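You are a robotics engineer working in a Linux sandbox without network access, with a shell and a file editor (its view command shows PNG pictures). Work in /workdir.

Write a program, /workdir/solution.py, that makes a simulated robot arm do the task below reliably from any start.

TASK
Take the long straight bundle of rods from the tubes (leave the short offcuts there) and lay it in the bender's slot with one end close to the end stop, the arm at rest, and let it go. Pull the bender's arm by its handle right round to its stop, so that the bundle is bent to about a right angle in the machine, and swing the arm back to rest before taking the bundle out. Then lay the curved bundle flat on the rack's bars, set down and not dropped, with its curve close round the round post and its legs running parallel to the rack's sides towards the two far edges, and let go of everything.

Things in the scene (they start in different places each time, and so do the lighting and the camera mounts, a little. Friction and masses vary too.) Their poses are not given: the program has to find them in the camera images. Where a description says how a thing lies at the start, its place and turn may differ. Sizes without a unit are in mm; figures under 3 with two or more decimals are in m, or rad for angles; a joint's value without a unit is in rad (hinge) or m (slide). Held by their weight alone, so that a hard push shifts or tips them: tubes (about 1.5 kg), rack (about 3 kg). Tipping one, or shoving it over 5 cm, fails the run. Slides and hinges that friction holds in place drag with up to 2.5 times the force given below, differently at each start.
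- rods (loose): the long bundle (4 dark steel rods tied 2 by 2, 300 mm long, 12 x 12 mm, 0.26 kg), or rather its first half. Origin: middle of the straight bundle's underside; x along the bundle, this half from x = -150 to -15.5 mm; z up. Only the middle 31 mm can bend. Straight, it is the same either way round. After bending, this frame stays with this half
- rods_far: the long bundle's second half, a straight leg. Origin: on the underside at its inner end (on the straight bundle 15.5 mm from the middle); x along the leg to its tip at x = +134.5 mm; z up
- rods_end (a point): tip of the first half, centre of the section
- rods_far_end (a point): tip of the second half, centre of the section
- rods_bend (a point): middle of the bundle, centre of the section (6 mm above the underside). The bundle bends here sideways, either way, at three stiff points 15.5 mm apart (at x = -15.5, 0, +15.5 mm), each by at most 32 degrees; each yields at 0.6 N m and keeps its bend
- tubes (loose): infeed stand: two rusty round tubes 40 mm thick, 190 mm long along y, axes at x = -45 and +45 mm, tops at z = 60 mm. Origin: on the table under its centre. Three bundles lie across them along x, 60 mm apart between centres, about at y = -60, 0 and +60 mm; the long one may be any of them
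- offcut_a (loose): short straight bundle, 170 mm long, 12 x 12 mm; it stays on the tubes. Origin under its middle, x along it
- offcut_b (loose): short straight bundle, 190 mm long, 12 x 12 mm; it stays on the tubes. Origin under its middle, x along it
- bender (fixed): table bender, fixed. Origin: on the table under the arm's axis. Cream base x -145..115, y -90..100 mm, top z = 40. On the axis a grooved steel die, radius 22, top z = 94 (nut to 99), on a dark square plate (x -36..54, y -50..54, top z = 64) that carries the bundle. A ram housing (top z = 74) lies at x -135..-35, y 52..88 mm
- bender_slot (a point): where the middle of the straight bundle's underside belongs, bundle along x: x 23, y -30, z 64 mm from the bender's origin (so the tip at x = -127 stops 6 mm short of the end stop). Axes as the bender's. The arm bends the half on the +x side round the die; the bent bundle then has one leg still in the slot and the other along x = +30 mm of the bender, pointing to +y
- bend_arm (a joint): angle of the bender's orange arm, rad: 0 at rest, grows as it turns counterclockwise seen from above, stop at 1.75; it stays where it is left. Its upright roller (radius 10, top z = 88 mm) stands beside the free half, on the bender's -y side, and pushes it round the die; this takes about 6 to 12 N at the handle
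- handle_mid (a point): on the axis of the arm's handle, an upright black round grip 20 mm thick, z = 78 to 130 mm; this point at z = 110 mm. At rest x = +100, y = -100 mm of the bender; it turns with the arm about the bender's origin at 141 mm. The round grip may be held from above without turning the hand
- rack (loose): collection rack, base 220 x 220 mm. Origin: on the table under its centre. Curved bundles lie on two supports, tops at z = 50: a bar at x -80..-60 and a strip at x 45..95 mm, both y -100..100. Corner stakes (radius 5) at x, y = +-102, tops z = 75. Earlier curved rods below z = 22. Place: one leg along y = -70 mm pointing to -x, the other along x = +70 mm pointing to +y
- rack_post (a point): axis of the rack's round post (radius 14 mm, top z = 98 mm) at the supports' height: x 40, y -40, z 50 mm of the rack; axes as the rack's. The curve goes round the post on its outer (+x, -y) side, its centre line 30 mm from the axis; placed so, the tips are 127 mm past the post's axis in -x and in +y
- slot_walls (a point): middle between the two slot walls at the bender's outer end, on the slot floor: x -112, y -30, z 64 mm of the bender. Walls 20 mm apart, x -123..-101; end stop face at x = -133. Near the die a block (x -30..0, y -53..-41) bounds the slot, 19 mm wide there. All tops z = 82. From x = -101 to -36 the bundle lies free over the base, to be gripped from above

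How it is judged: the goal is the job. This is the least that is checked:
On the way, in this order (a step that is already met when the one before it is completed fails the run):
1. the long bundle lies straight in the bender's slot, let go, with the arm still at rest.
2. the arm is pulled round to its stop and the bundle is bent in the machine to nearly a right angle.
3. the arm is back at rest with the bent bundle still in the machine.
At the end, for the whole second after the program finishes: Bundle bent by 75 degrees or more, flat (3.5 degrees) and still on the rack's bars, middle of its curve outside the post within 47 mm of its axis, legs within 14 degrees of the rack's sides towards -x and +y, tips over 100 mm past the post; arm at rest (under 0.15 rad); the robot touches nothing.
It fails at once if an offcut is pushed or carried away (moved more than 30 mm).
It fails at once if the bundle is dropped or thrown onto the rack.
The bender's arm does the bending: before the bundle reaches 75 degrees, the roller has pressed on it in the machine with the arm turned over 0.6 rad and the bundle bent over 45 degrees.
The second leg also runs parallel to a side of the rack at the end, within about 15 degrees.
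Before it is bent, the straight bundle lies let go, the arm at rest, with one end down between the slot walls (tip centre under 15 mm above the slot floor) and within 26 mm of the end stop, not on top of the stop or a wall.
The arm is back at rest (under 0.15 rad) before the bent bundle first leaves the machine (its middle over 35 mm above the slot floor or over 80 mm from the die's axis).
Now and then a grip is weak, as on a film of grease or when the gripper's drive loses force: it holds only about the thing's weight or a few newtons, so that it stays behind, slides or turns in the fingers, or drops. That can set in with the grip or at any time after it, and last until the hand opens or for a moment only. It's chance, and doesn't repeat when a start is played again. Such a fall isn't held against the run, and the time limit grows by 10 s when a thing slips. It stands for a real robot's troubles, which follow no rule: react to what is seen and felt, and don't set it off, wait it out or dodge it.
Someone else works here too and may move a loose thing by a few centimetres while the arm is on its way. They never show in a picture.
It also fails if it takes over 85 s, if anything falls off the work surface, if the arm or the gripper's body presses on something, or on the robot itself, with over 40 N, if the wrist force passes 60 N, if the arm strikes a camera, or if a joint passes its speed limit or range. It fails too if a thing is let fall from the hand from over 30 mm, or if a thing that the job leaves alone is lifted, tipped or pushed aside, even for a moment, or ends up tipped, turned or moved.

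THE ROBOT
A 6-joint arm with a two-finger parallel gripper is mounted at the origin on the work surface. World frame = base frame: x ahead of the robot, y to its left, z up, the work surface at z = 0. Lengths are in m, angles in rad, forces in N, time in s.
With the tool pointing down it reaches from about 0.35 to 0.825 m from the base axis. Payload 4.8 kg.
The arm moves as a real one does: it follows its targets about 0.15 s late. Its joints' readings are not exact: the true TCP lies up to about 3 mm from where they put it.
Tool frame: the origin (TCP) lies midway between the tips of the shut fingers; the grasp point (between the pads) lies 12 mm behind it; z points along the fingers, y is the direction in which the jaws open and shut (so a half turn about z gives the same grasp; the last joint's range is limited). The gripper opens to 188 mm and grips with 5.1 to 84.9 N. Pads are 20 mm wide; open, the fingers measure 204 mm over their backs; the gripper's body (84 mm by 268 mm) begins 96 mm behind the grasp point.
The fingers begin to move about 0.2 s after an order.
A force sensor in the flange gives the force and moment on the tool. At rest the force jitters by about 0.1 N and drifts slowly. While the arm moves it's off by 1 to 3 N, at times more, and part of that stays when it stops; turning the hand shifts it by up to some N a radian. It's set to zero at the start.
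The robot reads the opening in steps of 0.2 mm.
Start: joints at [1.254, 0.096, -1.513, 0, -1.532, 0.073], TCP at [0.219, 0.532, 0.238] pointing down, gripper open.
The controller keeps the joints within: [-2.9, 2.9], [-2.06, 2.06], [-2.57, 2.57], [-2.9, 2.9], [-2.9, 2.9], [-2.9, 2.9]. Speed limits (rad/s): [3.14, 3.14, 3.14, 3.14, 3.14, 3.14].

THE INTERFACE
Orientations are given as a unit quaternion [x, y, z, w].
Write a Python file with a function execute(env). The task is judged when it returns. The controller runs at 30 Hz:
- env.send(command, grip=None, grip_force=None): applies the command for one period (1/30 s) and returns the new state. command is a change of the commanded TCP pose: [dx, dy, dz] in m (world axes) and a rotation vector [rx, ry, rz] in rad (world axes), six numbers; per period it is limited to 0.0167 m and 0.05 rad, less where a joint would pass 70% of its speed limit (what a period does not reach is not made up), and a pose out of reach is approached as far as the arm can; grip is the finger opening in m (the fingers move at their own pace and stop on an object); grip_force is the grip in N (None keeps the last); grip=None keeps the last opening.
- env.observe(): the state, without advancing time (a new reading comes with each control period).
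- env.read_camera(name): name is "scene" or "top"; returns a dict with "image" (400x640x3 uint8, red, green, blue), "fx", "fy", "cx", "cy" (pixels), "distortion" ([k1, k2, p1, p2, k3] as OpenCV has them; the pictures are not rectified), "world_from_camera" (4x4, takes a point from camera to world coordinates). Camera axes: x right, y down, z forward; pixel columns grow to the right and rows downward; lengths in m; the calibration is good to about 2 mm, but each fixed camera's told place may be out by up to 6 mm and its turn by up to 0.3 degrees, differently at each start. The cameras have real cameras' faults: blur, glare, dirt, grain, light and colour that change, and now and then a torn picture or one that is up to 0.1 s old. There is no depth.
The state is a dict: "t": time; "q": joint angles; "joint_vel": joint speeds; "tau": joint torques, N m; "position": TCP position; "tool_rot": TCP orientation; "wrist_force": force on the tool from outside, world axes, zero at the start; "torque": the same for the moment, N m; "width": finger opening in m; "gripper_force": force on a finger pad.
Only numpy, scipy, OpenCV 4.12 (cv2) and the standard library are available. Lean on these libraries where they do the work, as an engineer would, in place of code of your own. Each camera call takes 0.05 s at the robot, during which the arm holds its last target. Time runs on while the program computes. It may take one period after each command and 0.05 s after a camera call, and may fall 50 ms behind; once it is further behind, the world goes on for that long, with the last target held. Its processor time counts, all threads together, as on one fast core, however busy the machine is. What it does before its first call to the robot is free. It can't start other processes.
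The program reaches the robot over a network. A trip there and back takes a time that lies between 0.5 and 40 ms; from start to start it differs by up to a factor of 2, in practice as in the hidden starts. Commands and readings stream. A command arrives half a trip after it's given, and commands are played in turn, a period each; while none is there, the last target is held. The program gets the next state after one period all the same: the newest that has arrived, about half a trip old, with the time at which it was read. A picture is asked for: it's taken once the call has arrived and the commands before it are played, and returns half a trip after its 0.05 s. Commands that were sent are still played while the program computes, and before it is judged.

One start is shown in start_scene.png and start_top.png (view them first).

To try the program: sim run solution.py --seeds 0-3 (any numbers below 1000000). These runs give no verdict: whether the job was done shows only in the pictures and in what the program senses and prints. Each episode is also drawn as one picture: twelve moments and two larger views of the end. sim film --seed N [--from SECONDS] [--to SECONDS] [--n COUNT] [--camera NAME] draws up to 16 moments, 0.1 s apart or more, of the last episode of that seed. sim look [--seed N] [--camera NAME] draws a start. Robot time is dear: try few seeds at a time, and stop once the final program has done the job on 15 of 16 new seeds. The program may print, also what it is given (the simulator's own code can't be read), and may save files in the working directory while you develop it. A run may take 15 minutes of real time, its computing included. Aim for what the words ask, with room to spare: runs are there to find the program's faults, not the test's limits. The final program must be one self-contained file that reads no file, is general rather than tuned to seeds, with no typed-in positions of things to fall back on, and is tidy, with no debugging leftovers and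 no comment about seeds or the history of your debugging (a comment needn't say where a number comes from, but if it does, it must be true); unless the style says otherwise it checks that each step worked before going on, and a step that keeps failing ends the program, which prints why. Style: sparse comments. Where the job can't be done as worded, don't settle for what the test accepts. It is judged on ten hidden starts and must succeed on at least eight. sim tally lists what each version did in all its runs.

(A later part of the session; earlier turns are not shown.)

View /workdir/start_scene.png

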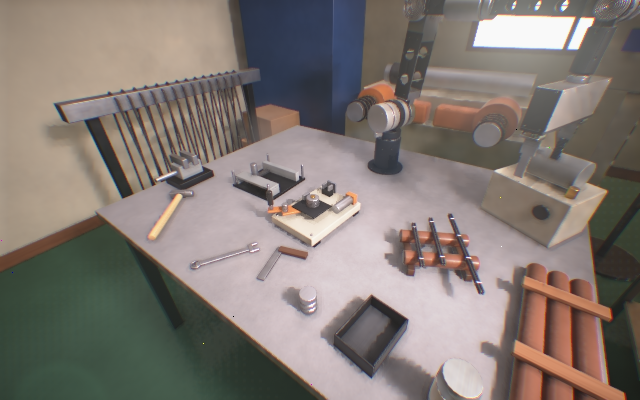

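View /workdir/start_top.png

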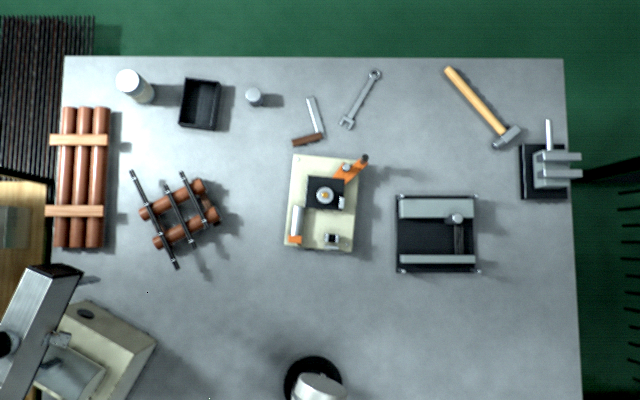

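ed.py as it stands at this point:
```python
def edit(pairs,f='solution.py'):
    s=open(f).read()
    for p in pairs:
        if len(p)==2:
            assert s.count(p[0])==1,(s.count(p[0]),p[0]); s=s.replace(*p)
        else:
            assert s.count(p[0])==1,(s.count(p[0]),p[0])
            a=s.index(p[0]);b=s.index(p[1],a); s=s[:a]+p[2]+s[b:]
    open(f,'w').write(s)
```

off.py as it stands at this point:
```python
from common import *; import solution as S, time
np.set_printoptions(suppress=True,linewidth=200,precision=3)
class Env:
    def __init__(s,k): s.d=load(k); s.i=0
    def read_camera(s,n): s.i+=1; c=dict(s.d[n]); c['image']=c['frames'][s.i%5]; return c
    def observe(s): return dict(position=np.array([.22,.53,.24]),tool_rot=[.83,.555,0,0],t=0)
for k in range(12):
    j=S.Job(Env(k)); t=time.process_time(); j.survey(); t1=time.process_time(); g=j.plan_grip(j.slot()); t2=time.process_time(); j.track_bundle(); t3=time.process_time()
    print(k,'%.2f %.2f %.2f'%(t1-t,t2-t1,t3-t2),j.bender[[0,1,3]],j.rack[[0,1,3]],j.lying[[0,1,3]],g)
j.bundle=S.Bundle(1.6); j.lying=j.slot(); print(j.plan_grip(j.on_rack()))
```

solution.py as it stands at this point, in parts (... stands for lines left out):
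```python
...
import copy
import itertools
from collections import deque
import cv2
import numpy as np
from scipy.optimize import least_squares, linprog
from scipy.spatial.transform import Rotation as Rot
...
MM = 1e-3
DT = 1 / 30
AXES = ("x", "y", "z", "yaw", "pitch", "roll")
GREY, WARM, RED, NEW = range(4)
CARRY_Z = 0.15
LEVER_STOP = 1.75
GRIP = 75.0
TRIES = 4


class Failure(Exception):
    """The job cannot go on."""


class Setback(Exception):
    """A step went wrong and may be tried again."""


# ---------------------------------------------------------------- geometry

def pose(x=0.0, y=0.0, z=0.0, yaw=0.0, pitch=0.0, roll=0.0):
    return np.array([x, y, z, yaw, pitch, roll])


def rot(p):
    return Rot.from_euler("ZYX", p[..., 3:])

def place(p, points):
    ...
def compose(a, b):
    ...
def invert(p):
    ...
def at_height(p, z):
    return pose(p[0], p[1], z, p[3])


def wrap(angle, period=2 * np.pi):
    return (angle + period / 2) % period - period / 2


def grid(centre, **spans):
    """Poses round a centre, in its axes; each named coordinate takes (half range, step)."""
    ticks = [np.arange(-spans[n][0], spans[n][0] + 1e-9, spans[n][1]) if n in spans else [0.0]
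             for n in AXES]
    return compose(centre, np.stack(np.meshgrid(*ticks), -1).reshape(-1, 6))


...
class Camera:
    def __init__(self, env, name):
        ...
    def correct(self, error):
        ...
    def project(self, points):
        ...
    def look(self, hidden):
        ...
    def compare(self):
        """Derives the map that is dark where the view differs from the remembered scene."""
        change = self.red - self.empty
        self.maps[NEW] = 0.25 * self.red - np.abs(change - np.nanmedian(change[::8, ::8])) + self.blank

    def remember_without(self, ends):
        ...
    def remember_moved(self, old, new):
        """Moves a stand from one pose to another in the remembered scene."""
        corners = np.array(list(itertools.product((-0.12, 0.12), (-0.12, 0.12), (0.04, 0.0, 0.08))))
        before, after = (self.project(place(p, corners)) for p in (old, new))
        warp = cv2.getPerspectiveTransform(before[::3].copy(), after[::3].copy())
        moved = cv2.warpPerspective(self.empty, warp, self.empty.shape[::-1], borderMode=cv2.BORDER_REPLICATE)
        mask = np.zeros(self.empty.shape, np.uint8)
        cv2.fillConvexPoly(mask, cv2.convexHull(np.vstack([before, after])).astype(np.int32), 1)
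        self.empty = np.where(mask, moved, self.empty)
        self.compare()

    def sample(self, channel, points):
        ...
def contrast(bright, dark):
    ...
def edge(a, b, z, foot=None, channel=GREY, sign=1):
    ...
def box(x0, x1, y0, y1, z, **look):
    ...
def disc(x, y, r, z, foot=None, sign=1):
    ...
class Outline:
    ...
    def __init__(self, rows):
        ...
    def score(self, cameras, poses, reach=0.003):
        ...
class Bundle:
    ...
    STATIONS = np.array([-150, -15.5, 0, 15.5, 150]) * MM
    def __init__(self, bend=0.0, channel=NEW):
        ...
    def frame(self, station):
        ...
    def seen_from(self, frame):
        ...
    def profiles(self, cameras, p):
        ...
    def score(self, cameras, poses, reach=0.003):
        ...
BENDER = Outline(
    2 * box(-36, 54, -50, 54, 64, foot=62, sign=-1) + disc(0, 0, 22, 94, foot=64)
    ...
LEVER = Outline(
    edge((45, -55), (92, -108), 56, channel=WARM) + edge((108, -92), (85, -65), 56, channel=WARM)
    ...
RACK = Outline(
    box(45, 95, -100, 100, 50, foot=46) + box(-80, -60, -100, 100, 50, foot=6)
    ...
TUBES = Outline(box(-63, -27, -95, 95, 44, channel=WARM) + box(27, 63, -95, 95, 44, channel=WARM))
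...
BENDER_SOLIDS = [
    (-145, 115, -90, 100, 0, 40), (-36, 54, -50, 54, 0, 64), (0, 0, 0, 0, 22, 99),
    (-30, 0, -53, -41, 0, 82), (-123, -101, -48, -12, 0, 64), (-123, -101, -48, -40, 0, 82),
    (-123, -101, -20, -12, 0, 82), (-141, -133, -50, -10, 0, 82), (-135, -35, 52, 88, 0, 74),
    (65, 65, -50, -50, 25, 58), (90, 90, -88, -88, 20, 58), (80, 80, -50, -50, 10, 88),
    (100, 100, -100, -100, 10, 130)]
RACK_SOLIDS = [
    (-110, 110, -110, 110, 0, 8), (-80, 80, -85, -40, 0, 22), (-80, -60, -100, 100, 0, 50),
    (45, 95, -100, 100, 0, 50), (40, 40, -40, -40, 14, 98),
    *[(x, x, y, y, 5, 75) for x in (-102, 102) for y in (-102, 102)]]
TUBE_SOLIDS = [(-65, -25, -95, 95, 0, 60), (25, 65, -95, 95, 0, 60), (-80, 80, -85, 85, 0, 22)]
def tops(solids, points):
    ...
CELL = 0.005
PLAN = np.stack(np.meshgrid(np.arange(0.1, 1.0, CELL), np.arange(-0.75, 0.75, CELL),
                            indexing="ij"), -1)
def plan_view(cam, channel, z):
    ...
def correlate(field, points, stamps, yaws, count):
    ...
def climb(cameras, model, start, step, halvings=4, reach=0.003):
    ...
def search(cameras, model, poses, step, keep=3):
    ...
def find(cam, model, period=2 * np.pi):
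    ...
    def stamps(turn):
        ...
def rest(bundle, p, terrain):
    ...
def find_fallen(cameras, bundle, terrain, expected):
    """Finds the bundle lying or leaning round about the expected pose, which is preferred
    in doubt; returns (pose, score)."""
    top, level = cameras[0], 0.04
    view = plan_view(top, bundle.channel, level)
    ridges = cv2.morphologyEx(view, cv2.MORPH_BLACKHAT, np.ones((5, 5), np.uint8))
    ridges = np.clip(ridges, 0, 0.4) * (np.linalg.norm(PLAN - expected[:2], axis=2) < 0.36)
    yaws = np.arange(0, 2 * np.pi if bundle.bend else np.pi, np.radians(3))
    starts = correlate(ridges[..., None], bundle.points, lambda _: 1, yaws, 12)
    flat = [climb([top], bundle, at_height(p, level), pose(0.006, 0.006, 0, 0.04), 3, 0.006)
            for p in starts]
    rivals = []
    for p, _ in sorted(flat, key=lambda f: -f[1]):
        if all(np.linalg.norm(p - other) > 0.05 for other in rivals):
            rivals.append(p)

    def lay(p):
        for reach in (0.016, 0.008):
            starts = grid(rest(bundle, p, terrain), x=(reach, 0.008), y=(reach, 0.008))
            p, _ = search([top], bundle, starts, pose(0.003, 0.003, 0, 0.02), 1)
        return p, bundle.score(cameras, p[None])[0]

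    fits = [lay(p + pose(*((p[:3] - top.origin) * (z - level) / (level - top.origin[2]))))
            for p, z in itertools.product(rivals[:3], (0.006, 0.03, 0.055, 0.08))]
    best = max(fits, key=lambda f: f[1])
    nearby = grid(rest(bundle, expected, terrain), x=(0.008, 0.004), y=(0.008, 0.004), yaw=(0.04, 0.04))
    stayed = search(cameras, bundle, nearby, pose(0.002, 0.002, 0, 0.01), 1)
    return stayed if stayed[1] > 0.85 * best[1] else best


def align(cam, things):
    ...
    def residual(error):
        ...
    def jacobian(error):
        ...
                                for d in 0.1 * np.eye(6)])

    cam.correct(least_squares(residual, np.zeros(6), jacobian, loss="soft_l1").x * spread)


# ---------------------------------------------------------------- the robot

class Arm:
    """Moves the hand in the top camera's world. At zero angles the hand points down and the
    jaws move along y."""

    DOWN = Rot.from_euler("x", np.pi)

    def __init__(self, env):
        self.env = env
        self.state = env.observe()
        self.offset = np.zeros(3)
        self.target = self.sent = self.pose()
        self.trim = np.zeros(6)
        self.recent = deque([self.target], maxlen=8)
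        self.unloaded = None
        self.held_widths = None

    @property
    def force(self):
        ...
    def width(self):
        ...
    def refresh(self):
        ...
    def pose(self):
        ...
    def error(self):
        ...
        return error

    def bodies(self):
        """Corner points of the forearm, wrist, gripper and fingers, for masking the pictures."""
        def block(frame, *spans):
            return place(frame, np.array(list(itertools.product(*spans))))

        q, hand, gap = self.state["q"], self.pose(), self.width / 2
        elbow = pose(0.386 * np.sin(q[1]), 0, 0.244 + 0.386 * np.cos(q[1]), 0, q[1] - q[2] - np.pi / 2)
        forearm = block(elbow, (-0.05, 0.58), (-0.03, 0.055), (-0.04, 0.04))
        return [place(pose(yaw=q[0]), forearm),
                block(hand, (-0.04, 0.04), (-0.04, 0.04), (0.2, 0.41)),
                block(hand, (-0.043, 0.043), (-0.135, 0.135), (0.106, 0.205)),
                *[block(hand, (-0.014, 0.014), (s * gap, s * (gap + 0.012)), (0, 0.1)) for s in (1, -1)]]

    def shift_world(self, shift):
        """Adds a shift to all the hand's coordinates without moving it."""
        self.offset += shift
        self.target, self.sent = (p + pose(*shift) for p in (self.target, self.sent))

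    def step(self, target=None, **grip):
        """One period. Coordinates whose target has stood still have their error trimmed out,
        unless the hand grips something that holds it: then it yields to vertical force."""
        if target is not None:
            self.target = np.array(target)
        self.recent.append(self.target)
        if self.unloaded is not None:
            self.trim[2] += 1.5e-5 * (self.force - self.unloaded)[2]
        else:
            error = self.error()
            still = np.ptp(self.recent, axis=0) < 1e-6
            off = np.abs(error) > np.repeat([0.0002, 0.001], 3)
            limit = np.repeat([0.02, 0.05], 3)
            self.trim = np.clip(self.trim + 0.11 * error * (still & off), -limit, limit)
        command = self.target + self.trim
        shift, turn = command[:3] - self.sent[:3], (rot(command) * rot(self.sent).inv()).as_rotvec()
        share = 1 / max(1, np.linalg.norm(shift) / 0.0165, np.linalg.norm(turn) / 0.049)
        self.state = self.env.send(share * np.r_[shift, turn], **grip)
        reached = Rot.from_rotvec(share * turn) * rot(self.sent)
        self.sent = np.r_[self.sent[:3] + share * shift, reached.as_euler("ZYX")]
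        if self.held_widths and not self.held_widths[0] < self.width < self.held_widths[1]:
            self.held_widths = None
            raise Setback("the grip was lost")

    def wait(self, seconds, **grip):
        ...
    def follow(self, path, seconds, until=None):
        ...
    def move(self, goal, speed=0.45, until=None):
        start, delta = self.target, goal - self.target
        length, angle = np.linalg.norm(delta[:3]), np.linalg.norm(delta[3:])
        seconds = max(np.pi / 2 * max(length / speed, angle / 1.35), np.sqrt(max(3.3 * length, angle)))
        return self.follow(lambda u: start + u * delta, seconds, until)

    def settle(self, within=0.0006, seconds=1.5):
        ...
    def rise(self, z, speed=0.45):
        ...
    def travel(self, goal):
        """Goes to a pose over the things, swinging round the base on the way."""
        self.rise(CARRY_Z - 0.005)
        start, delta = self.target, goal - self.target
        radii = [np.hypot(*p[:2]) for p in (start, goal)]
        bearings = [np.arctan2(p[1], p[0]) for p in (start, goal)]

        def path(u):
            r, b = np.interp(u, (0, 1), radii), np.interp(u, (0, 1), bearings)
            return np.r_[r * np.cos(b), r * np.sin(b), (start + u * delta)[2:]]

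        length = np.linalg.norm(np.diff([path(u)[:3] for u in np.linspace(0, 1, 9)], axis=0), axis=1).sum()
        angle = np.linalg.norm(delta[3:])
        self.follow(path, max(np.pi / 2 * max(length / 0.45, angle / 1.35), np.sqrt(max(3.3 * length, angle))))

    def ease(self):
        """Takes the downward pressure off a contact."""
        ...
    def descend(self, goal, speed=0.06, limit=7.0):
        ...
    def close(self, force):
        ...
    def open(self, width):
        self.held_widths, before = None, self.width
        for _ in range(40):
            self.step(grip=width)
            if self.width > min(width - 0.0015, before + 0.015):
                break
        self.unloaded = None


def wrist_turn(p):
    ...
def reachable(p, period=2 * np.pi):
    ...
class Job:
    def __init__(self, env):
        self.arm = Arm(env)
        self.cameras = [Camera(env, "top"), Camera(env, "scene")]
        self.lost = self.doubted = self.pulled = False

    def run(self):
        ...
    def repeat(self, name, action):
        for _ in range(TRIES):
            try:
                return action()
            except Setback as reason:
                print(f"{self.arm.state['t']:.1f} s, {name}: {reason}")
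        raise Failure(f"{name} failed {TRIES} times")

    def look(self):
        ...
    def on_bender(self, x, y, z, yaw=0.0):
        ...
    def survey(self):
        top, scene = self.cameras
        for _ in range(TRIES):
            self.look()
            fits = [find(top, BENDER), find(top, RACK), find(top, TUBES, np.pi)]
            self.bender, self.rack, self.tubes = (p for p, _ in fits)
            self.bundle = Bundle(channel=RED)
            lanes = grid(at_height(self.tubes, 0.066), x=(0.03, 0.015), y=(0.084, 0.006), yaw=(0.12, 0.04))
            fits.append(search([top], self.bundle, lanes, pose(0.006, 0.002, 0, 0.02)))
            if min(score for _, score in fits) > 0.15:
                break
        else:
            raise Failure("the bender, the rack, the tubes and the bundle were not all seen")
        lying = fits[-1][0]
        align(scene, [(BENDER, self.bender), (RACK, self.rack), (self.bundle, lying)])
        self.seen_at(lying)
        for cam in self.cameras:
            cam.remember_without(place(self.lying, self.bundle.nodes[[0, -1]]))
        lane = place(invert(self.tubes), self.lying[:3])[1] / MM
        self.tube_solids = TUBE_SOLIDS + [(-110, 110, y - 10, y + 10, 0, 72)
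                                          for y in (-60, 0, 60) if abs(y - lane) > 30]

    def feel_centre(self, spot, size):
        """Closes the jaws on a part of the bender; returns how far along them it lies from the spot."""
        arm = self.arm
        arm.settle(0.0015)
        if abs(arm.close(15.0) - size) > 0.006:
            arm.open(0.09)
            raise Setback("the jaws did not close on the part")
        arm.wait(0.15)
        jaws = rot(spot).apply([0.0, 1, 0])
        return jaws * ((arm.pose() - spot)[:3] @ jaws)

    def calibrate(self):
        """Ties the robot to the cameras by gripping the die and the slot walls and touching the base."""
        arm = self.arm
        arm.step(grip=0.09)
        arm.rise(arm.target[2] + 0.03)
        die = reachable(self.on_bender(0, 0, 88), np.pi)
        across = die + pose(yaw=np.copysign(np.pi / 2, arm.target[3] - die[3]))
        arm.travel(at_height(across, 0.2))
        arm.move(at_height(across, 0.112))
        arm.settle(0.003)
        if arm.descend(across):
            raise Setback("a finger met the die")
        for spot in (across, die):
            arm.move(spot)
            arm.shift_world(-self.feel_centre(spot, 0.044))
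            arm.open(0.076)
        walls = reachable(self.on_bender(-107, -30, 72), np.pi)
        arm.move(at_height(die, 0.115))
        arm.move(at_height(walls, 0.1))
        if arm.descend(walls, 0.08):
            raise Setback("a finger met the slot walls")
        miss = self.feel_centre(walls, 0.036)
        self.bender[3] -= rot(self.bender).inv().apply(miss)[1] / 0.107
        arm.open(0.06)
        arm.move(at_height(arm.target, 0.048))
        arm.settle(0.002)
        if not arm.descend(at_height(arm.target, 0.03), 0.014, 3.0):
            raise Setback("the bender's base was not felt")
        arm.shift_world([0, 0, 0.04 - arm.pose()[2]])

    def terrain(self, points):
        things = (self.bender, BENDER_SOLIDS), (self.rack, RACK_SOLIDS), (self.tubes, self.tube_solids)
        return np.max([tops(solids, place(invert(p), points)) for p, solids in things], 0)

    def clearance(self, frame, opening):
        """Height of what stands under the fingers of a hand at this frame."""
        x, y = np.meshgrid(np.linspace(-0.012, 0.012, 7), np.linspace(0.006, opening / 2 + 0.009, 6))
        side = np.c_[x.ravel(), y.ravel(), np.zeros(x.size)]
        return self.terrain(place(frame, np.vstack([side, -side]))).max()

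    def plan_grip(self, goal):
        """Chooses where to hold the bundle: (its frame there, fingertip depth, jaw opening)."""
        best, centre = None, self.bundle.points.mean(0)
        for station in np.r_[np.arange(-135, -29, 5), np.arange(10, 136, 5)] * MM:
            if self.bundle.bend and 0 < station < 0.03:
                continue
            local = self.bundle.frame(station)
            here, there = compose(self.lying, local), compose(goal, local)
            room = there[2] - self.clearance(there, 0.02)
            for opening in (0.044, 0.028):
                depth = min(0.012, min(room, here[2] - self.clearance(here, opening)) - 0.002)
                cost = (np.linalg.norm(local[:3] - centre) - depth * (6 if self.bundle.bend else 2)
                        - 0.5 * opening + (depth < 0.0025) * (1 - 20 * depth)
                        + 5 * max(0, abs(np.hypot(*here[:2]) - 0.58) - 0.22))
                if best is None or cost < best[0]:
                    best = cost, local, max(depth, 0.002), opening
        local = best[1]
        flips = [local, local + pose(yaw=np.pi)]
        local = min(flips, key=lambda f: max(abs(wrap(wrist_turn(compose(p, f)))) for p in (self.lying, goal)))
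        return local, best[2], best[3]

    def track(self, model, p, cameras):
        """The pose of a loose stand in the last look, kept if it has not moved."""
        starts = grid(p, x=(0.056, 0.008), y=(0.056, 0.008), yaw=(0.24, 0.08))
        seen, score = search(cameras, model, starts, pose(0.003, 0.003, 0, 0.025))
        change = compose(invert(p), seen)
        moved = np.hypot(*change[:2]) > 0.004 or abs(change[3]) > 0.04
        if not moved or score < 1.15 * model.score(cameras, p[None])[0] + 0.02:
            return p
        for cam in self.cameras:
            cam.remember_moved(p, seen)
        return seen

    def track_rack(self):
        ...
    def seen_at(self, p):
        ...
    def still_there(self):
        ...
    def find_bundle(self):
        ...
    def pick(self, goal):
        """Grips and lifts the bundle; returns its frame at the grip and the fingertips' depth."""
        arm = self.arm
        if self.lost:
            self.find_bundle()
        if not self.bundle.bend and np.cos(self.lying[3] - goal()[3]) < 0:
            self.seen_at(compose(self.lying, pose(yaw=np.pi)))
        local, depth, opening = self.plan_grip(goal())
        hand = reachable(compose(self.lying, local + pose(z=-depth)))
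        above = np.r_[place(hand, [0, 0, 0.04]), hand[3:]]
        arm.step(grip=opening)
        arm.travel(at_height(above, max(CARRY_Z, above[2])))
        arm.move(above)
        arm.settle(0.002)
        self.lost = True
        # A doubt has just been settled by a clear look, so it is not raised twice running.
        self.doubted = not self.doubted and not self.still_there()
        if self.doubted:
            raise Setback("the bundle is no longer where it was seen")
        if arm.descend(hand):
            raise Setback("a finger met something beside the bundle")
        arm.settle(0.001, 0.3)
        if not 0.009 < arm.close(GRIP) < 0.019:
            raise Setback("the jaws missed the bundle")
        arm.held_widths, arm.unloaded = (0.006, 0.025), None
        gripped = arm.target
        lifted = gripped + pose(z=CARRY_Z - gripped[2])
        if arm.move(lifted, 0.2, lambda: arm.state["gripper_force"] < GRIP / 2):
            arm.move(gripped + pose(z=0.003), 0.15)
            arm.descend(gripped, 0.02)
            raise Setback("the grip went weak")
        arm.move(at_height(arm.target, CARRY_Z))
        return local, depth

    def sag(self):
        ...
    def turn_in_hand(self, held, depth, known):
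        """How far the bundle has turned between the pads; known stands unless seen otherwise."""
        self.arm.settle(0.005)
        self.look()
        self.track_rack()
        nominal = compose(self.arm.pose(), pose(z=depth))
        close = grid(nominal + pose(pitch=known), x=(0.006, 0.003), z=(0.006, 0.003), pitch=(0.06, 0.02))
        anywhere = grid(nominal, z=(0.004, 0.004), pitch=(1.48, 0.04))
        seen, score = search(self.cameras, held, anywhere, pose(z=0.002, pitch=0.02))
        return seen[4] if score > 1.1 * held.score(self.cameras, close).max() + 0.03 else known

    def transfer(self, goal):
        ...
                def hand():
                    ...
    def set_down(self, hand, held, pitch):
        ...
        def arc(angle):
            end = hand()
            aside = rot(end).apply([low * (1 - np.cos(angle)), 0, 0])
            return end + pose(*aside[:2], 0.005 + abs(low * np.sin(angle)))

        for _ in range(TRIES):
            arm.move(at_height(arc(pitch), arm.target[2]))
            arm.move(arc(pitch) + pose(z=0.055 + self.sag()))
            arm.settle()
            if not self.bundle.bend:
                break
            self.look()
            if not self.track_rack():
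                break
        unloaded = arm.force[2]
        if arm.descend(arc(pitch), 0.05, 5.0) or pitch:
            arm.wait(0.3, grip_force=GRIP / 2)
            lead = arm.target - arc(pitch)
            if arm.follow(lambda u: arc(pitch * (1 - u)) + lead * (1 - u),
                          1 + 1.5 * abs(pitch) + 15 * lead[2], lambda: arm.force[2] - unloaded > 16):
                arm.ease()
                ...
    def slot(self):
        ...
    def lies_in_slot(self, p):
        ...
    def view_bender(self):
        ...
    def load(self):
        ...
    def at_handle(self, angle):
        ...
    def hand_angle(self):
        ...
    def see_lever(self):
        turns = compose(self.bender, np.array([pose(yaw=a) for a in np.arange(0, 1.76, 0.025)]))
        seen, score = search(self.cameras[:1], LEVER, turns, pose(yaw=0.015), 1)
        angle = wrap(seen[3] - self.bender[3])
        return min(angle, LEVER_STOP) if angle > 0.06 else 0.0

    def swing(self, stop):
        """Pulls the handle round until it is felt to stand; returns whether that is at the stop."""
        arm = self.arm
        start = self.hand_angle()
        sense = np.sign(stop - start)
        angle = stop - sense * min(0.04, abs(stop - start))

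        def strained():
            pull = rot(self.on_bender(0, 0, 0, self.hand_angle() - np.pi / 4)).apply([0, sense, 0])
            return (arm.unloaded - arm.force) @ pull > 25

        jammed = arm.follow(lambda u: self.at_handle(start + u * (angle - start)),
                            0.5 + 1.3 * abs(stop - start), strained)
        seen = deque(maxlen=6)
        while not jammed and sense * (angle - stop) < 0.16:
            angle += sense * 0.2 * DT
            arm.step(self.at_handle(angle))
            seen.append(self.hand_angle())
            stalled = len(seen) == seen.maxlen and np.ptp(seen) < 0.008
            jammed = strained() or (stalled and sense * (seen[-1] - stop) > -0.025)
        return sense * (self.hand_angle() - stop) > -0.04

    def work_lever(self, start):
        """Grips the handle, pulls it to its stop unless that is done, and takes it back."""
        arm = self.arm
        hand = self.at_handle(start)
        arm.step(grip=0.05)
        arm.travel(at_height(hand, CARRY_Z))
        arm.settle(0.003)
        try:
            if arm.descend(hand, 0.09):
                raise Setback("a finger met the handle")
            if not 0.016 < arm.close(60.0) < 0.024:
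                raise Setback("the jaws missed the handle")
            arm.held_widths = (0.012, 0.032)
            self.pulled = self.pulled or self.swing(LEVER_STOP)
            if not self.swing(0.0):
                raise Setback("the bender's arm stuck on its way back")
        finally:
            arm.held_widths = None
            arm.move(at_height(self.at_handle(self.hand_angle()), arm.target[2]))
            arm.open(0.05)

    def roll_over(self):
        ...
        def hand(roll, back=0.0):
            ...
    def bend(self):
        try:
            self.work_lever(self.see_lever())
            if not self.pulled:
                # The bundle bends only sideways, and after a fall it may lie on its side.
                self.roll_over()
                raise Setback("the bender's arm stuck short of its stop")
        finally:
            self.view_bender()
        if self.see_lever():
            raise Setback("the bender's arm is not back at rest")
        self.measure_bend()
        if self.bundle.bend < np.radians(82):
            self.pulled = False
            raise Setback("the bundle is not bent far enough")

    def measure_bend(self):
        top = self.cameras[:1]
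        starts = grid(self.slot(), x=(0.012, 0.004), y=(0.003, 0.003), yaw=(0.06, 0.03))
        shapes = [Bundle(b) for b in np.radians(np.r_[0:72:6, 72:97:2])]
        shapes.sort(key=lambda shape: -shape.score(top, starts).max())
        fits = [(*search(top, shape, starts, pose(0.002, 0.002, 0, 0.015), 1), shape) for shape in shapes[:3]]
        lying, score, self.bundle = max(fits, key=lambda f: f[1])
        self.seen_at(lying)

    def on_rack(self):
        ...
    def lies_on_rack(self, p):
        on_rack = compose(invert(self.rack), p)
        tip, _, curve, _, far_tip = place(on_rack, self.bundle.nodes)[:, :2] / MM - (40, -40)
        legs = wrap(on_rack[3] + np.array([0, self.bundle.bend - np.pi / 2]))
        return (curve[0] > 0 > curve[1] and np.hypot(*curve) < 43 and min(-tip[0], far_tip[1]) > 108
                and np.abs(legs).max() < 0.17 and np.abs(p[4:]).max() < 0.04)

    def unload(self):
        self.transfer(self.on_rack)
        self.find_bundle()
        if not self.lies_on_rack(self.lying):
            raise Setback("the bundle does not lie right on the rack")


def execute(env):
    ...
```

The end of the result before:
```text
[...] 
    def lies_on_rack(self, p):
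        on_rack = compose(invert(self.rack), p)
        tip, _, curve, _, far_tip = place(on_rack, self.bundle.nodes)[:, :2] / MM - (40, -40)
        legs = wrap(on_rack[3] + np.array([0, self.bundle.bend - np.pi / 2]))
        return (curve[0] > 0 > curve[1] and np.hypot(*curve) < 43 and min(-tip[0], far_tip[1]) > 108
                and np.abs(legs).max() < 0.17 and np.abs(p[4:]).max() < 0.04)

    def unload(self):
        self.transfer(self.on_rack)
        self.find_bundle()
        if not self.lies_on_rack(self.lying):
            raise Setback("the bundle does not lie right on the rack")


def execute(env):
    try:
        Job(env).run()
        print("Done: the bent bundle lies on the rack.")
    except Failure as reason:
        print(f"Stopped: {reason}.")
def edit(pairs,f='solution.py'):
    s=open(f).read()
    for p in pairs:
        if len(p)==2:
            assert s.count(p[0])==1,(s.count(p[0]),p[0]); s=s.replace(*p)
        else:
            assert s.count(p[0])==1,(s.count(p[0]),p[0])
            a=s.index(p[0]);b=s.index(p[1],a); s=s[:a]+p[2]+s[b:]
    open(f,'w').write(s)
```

```bash
cd /workdir && cp solution.py solution_prev.py && cat > ed_final.py <<'EOF'
from ed import edit
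edit([
('''TRIES = 4
''','''TRIES = 4
TIME_LIMIT = 85.0
'''),
('''    """A step went wrong and may be tried again."""
''','''    """A step went wrong and may be tried again."""


class Slip(Setback):
    """The grip did not hold."""
'''),
('''        self.maps[NEW] = 0.25 * self.red - np.abs(change - np.nanmedian(change[::8, ::8])) + self.blank
''','''        change -= np.nanmedian(change[::8, ::8])
        self.maps[NEW] = 0.25 * self.red - np.abs(change) + self.blank
'''),
('''        corners = np.array(list(itertools.product((-0.12, 0.12), (-0.12, 0.12), (0.04, 0.0, 0.08))))
''','''        corners = lattice((-0.12, 0.12), (-0.12, 0.12), (0.04, 0.0, 0.08))
'''),
('''        moved = cv2.warpPerspective(self.empty, warp, self.empty.shape[::-1], borderMode=cv2.BORDER_REPLICATE)
''','''        moved = cv2.warpPerspective(self.empty, warp, self.empty.shape[::-1],
                                    borderMode=cv2.BORDER_REPLICATE)
'''),
('''def grid(centre, **spans):
''','''def lattice(*ticks):
    return np.array(list(itertools.product(*ticks)))


def grid(centre, **spans):
'''),
('''    nearby = grid(rest(bundle, expected, terrain), x=(0.008, 0.004), y=(0.008, 0.004), yaw=(0.04, 0.04))
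''','''    nearby = grid(rest(bundle, expected, terrain),
                  x=(0.008, 0.004), y=(0.008, 0.004), yaw=(0.04, 0.04))
'''),
('''class Arm:
    """Moves the hand in the top camera's world. At zero angles the hand points down and the
    jaws move along y."""
''','''def duration(length, angle, speed=0.45):
    """Time for a smooth move within the limits of speed and acceleration."""
    return max(np.pi / 2 * max(length / speed, angle / 1.35), np.sqrt(max(3.3 * length, angle)))


class Arm:
    """Moves the hand in the top camera's world. At zero angles the hand points down and the
    jaws move along y."""
'''),
('''        self.unloaded = None
        self.held_widths = None

''','''        self.unloaded = None  # the wrist force before the grip, while a fixed thing holds the hand
        self.held_widths = None  # the range of openings in which the present grip holds

'''),
('''        def block(frame, *spans):
''','''    def shift_world''','''        q, hand, gap = self.state["q"], self.pose(), self.width / 2
        elbow = pose(0.386 * np.sin(q[1]), 0, 0.244 + 0.386 * np.cos(q[1]),
                     pitch=q[1] - q[2] - np.pi / 2)
        forearm = place(elbow, lattice((-0.05, 0.58), (-0.03, 0.055), (-0.04, 0.04)))
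        wrist = lattice((-0.04, 0.04), (-0.04, 0.04), (0.2, 0.41))
        gripper = lattice((-0.043, 0.043), (-0.135, 0.135), (0.106, 0.205))
        finger = lattice((-0.014, 0.014), (gap, gap + 0.012), (0, 0.1))
        return [place(pose(yaw=q[0]), forearm),
                *[place(hand, part) for part in (wrist, gripper, finger, finger * (1, -1, 1))]]

'''),
('''        shift, turn = command[:3] - self.sent[:3], (rot(command) * rot(self.sent).inv()).as_rotvec()
''','''        shift = command[:3] - self.sent[:3]
        turn = (rot(command) * rot(self.sent).inv()).as_rotvec()
'''),
('raise Setback("the grip was lost")','raise Slip("the grip was lost")'),
('raise Setback("the grip went weak")','raise Slip("the grip went weak")'),
('''        length, angle = np.linalg.norm(delta[:3]), np.linalg.norm(delta[3:])
''','''        return self.follow(lambda u: start''','''        seconds = duration(np.linalg.norm(delta[:3]), np.linalg.norm(delta[3:]), speed)
'''),
('''        length = np.linalg.norm(np.diff([path''','''    def ease''','''        steps = np.diff([path(u)[:3] for u in np.linspace(0, 1, 9)], axis=0)
        self.follow(path, duration(np.linalg.norm(steps, axis=1).sum(), np.linalg.norm(delta[3:])))

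'''),
('''        self.lost = self.doubted = self.pulled = False
''','''        self.lost = False  # the bundle may have moved since it was last seen
        self.doubted = False
        self.pulled = False
        self.deadline = TIME_LIMIT
'''),
('''                print(f"{self.arm.state['t']:.1f} s, {name}: {reason}")
''','''                print(f"{self.arm.state['t']:.1f} s, {name}: {reason}")
                if isinstance(reason, Slip):
                    self.deadline = TIME_LIMIT + 10
'''),
('''            lanes = grid(at_height(self.tubes, 0.066), x=(0.03, 0.015), y=(0.084, 0.006), yaw=(0.12, 0.04))
''','''            lanes = grid(at_height(self.tubes, 0.066),
                         x=(0.03, 0.015), y=(0.084, 0.006), yaw=(0.12, 0.04))
'''),
('''        """Closes the jaws on a part of the bender; returns how far along them it lies from the spot."""
''','''        """Grips a part of the bender; returns its offset from the spot along the jaws."""
'''),
('if abs(arm.close(15.0) - size) > 0.006:','if not -0.006 < arm.close(15.0) - size < 0.002:'),
('''        """Ties the robot to the cameras by gripping the die and the slot walls and touching the base."""
''','''        """Ties the robot to the cameras by feeling the die, the slot walls and the base."""
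'''),
('''        things = (self.bender, BENDER_SOLIDS), (self.rack, RACK_SOLIDS), (self.tubes, self.tube_solids)
''','''        things = [(self.bender, BENDER_SOLIDS), (self.rack, RACK_SOLIDS),
                  (self.tubes, self.tube_solids)]
'''),
('''        x, y = np.meshgrid(np.linspace(-0.012, 0.012, 7), np.linspace(0.006, opening / 2 + 0.009, 6))
        side = np.c_[x.ravel(), y.ravel(), np.zeros(x.size)]
''','''        side = lattice(np.linspace(-0.012, 0.012, 7), np.linspace(0.006, opening / 2 + 0.009, 6), [0])
'''),
('''        best, centre = None, self.bundle.points.mean(0)
''','''    def track(self''','''        options, centre = [], self.bundle.points.mean(0)
        first_on_far_leg = 30 if self.bundle.bend else 10
        for station in np.r_[-135:-29:5, first_on_far_leg:136:5] * MM:
            local = self.bundle.frame(station)
            here, there = compose(self.lying, local), compose(goal, local)
            off_centre = np.linalg.norm(local[:3] - centre)
            overreach = max(0, abs(np.hypot(*here[:2]) - 0.58) - 0.22)
            room = there[2] - self.clearance(there, 0.02)
            for opening in (0.044, 0.028):
                depth = min(0.012, min(room, here[2] - self.clearance(here, opening)) - 0.002)
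                too_shallow = (depth < 0.0025) * (1 - 20 * depth)
                merit = depth * (6 if self.bundle.bend else 2) + 0.5 * opening
                options.append((off_centre + 5 * overreach + too_shallow - merit,
                                local, max(depth, 0.002), opening))
        _, local, depth, opening = min(options, key=lambda option: option[0])

        def worst_turn(frame):
            return max(abs(wrap(wrist_turn(compose(p, frame)))) for p in (self.lying, goal))

        return min(local, local + pose(yaw=np.pi), key=worst_turn), depth, opening

'''),
('''        close = grid(nominal + pose(pitch=known), x=(0.006, 0.003), z=(0.006, 0.003), pitch=(0.06, 0.02))
''','''        close = grid(nominal + pose(pitch=known),
                     x=(0.006, 0.003), z=(0.006, 0.003), pitch=(0.06, 0.02))
'''),
('''            if arm.follow(lambda u: arc(pitch * (1 - u)) + lead * (1 - u),
                          1 + 1.5 * abs(pitch) + 15 * lead[2], lambda: arm.force[2] - unloaded > 16):
''','''            seconds = 1 + 1.5 * abs(pitch) + 15 * lead[2]
            if arm.follow(lambda u: arc(pitch * (1 - u)) + lead * (1 - u), seconds,
                          lambda: arm.force[2] - unloaded > 16):
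'''),
('''        seen, score = search(self.cameras[:1], LEVER''','''        seen, _ = search(self.cameras[:1], LEVER'''),
('if angle > 0.06 else 0.0','if angle > 0.09 else 0.0'),
('''        """Pulls the handle round until it is felt to stand; returns whether that is at the stop."""
''','''        """Pulls the handle round until it is felt to stand; returns the angle it reached."""
'''),
('''            pull = rot(self.on_bender(0, 0, 0, self.hand_angle() - np.pi / 4)).apply([0, sense, 0])
            return (arm.unloaded - arm.force) @ pull > 25
''','''            pull = rot(self.on_bender(0, 0, 0, self.hand_angle() - np.pi / 4)).apply([0, sense, 0])
            return (arm.unloaded - arm.force) @ pull > 28
'''),
('''        return sense * (self.hand_angle() - stop) > -0.04
''','''        return self.hand_angle()
'''),
('''            self.pulled = self.pulled or self.swing(LEVER_STOP)
            if not self.swing(0.0):
''','''            if self.pulled_to < LEVER_STOP - 0.04:
                self.pulled_to = self.swing(LEVER_STOP)
            if self.swing(0.0) > 0.04:
'''),
('''        self.pulled = False
        self.deadline''','''        self.pulled_to = 0.0
        self.deadline'''),
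('''            if not self.pulled:
                # The bundle bends only sideways, and after a fall it may lie on its side.
                self.roll_over()
                raise Setback''','''            if self.pulled_to < 0.7:
                # The bundle bends only sideways, and after a fall it may lie on its side.
                self.roll_over()
            if self.pulled_to < LEVER_STOP - 0.04:
                raise Setback'''),
('''            self.pulled = False
            raise''','''            self.pulled_to = 0.0
            raise'''),
('''        fits = [(*search(top, shape, starts, pose(0.002, 0.002, 0, 0.015), 1), shape) for shape in shapes[:3]]
        lying, score, self.bundle''','''        fits = [(*search(top, shape, starts, pose(0.002, 0.002, 0, 0.015), 1), shape)
                for shape in shapes[:3]]
        lying, _, self.bundle'''),
('''        return (curve[0] > 0 > curve[1] and np.hypot(*curve) < 43 and min(-tip[0], far_tip[1]) > 108
                and np.abs(legs).max() < 0.17 and np.abs(p[4:]).max() < 0.04)
''','''        round_post = curve[0] > 0 > curve[1] and np.hypot(*curve) < 43
        parallel = np.abs(legs).max() < 0.17 and min(-tip[0], far_tip[1]) > 108
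        return round_post and parallel and np.abs(p[4:]).max() < 0.04
'''),
('''            raise Setback("the bundle does not lie right on the rack")
''','''            if self.arm.state["t"] > self.deadline - 17:
                raise Failure("the bundle does not lie right on the rack, with no time to redo it")
            raise Setback("the bundle does not lie right on the rack")
'''),
])
EOF
python3 ed_final.py && python3 -c "import solution" && awk 'length>100{print FILENAME": "FNR": "length}' solution.py; python3 -m pyflakes solution.py 2>&1 | head; grep -n "pulled" dev.py e2.py solution.py
```

```text
solution.py: 713: 102
solution.py:614:        self.pulled_to = 0.0
solution.py:971:            if self.pulled_to < LEVER_STOP - 0.04:
solution.py:972:                self.pulled_to = self.swing(LEVER_STOP)
solution.py:1005:            if self.pulled_to < 0.7:
solution.py:1008:            if self.pulled_to < LEVER_STOP - 0.04:
solution.py:1016:            self.pulled_to = 0.0
```

```bash
cd /workdir && python3 - <<'EOF'
from ed import edit
edit([('''        side = lattice(np.linspace(-0.012, 0.012, 7), np.linspace(0.006, opening / 2 + 0.009, 6), [0])
''','''        outer = opening / 2 + 0.009
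        side = lattice(np.linspace(-0.012, 0.012, 7), np.linspace(0.006, outer, 6), [0])
''')])
EOF
time sim run solution.py --seeds 100-102
```

```text
seed 100: ran (57.53 s, 1.55 s of it while the program computed)
  peaks (forces smoothed over 0.04 s; joint_speed as a share of its limit): {'wrist_N': 32.35, 'joint_speed': 0.43}
  printed:
    Done: the bent bundle lies on the rack.
seed 101: ran (54.87 s, 1.78 s of it while the program computed)
  peaks (forces smoothed over 0.04 s; joint_speed as a share of its limit): {'wrist_N': 31.32, 'joint_speed': 0.43}
  printed:
    Done: the bent bundle lies on the rack.
seed 102: ran (55.22 s, 2.1 s of it while the program computed)
  peaks (forces smoothed over 0.04 s; joint_speed as a share of its limit): {'wrist_N': 29.15, 'joint_speed': 0.43}; upsets: ['rack was moved 26 mm at 27.5 s']
  printed:
    Done: the bent bundle lies on the rack.
seed 100 drawn, picture: /workdir/pics/film_46_100.png
seed 101 drawn, picture: /workdir/pics/film_46_101.png
seed 102 drawn, picture: /workdir/pics/film_46_102.png
3 run

real	2m1.576s
user	0m0.038s
sys	0m0.008s
```

View /workdir/pics/film_46_100.png

View /workdir/pics/film_46_101.png

View /workdir/pics/film_46_102.png

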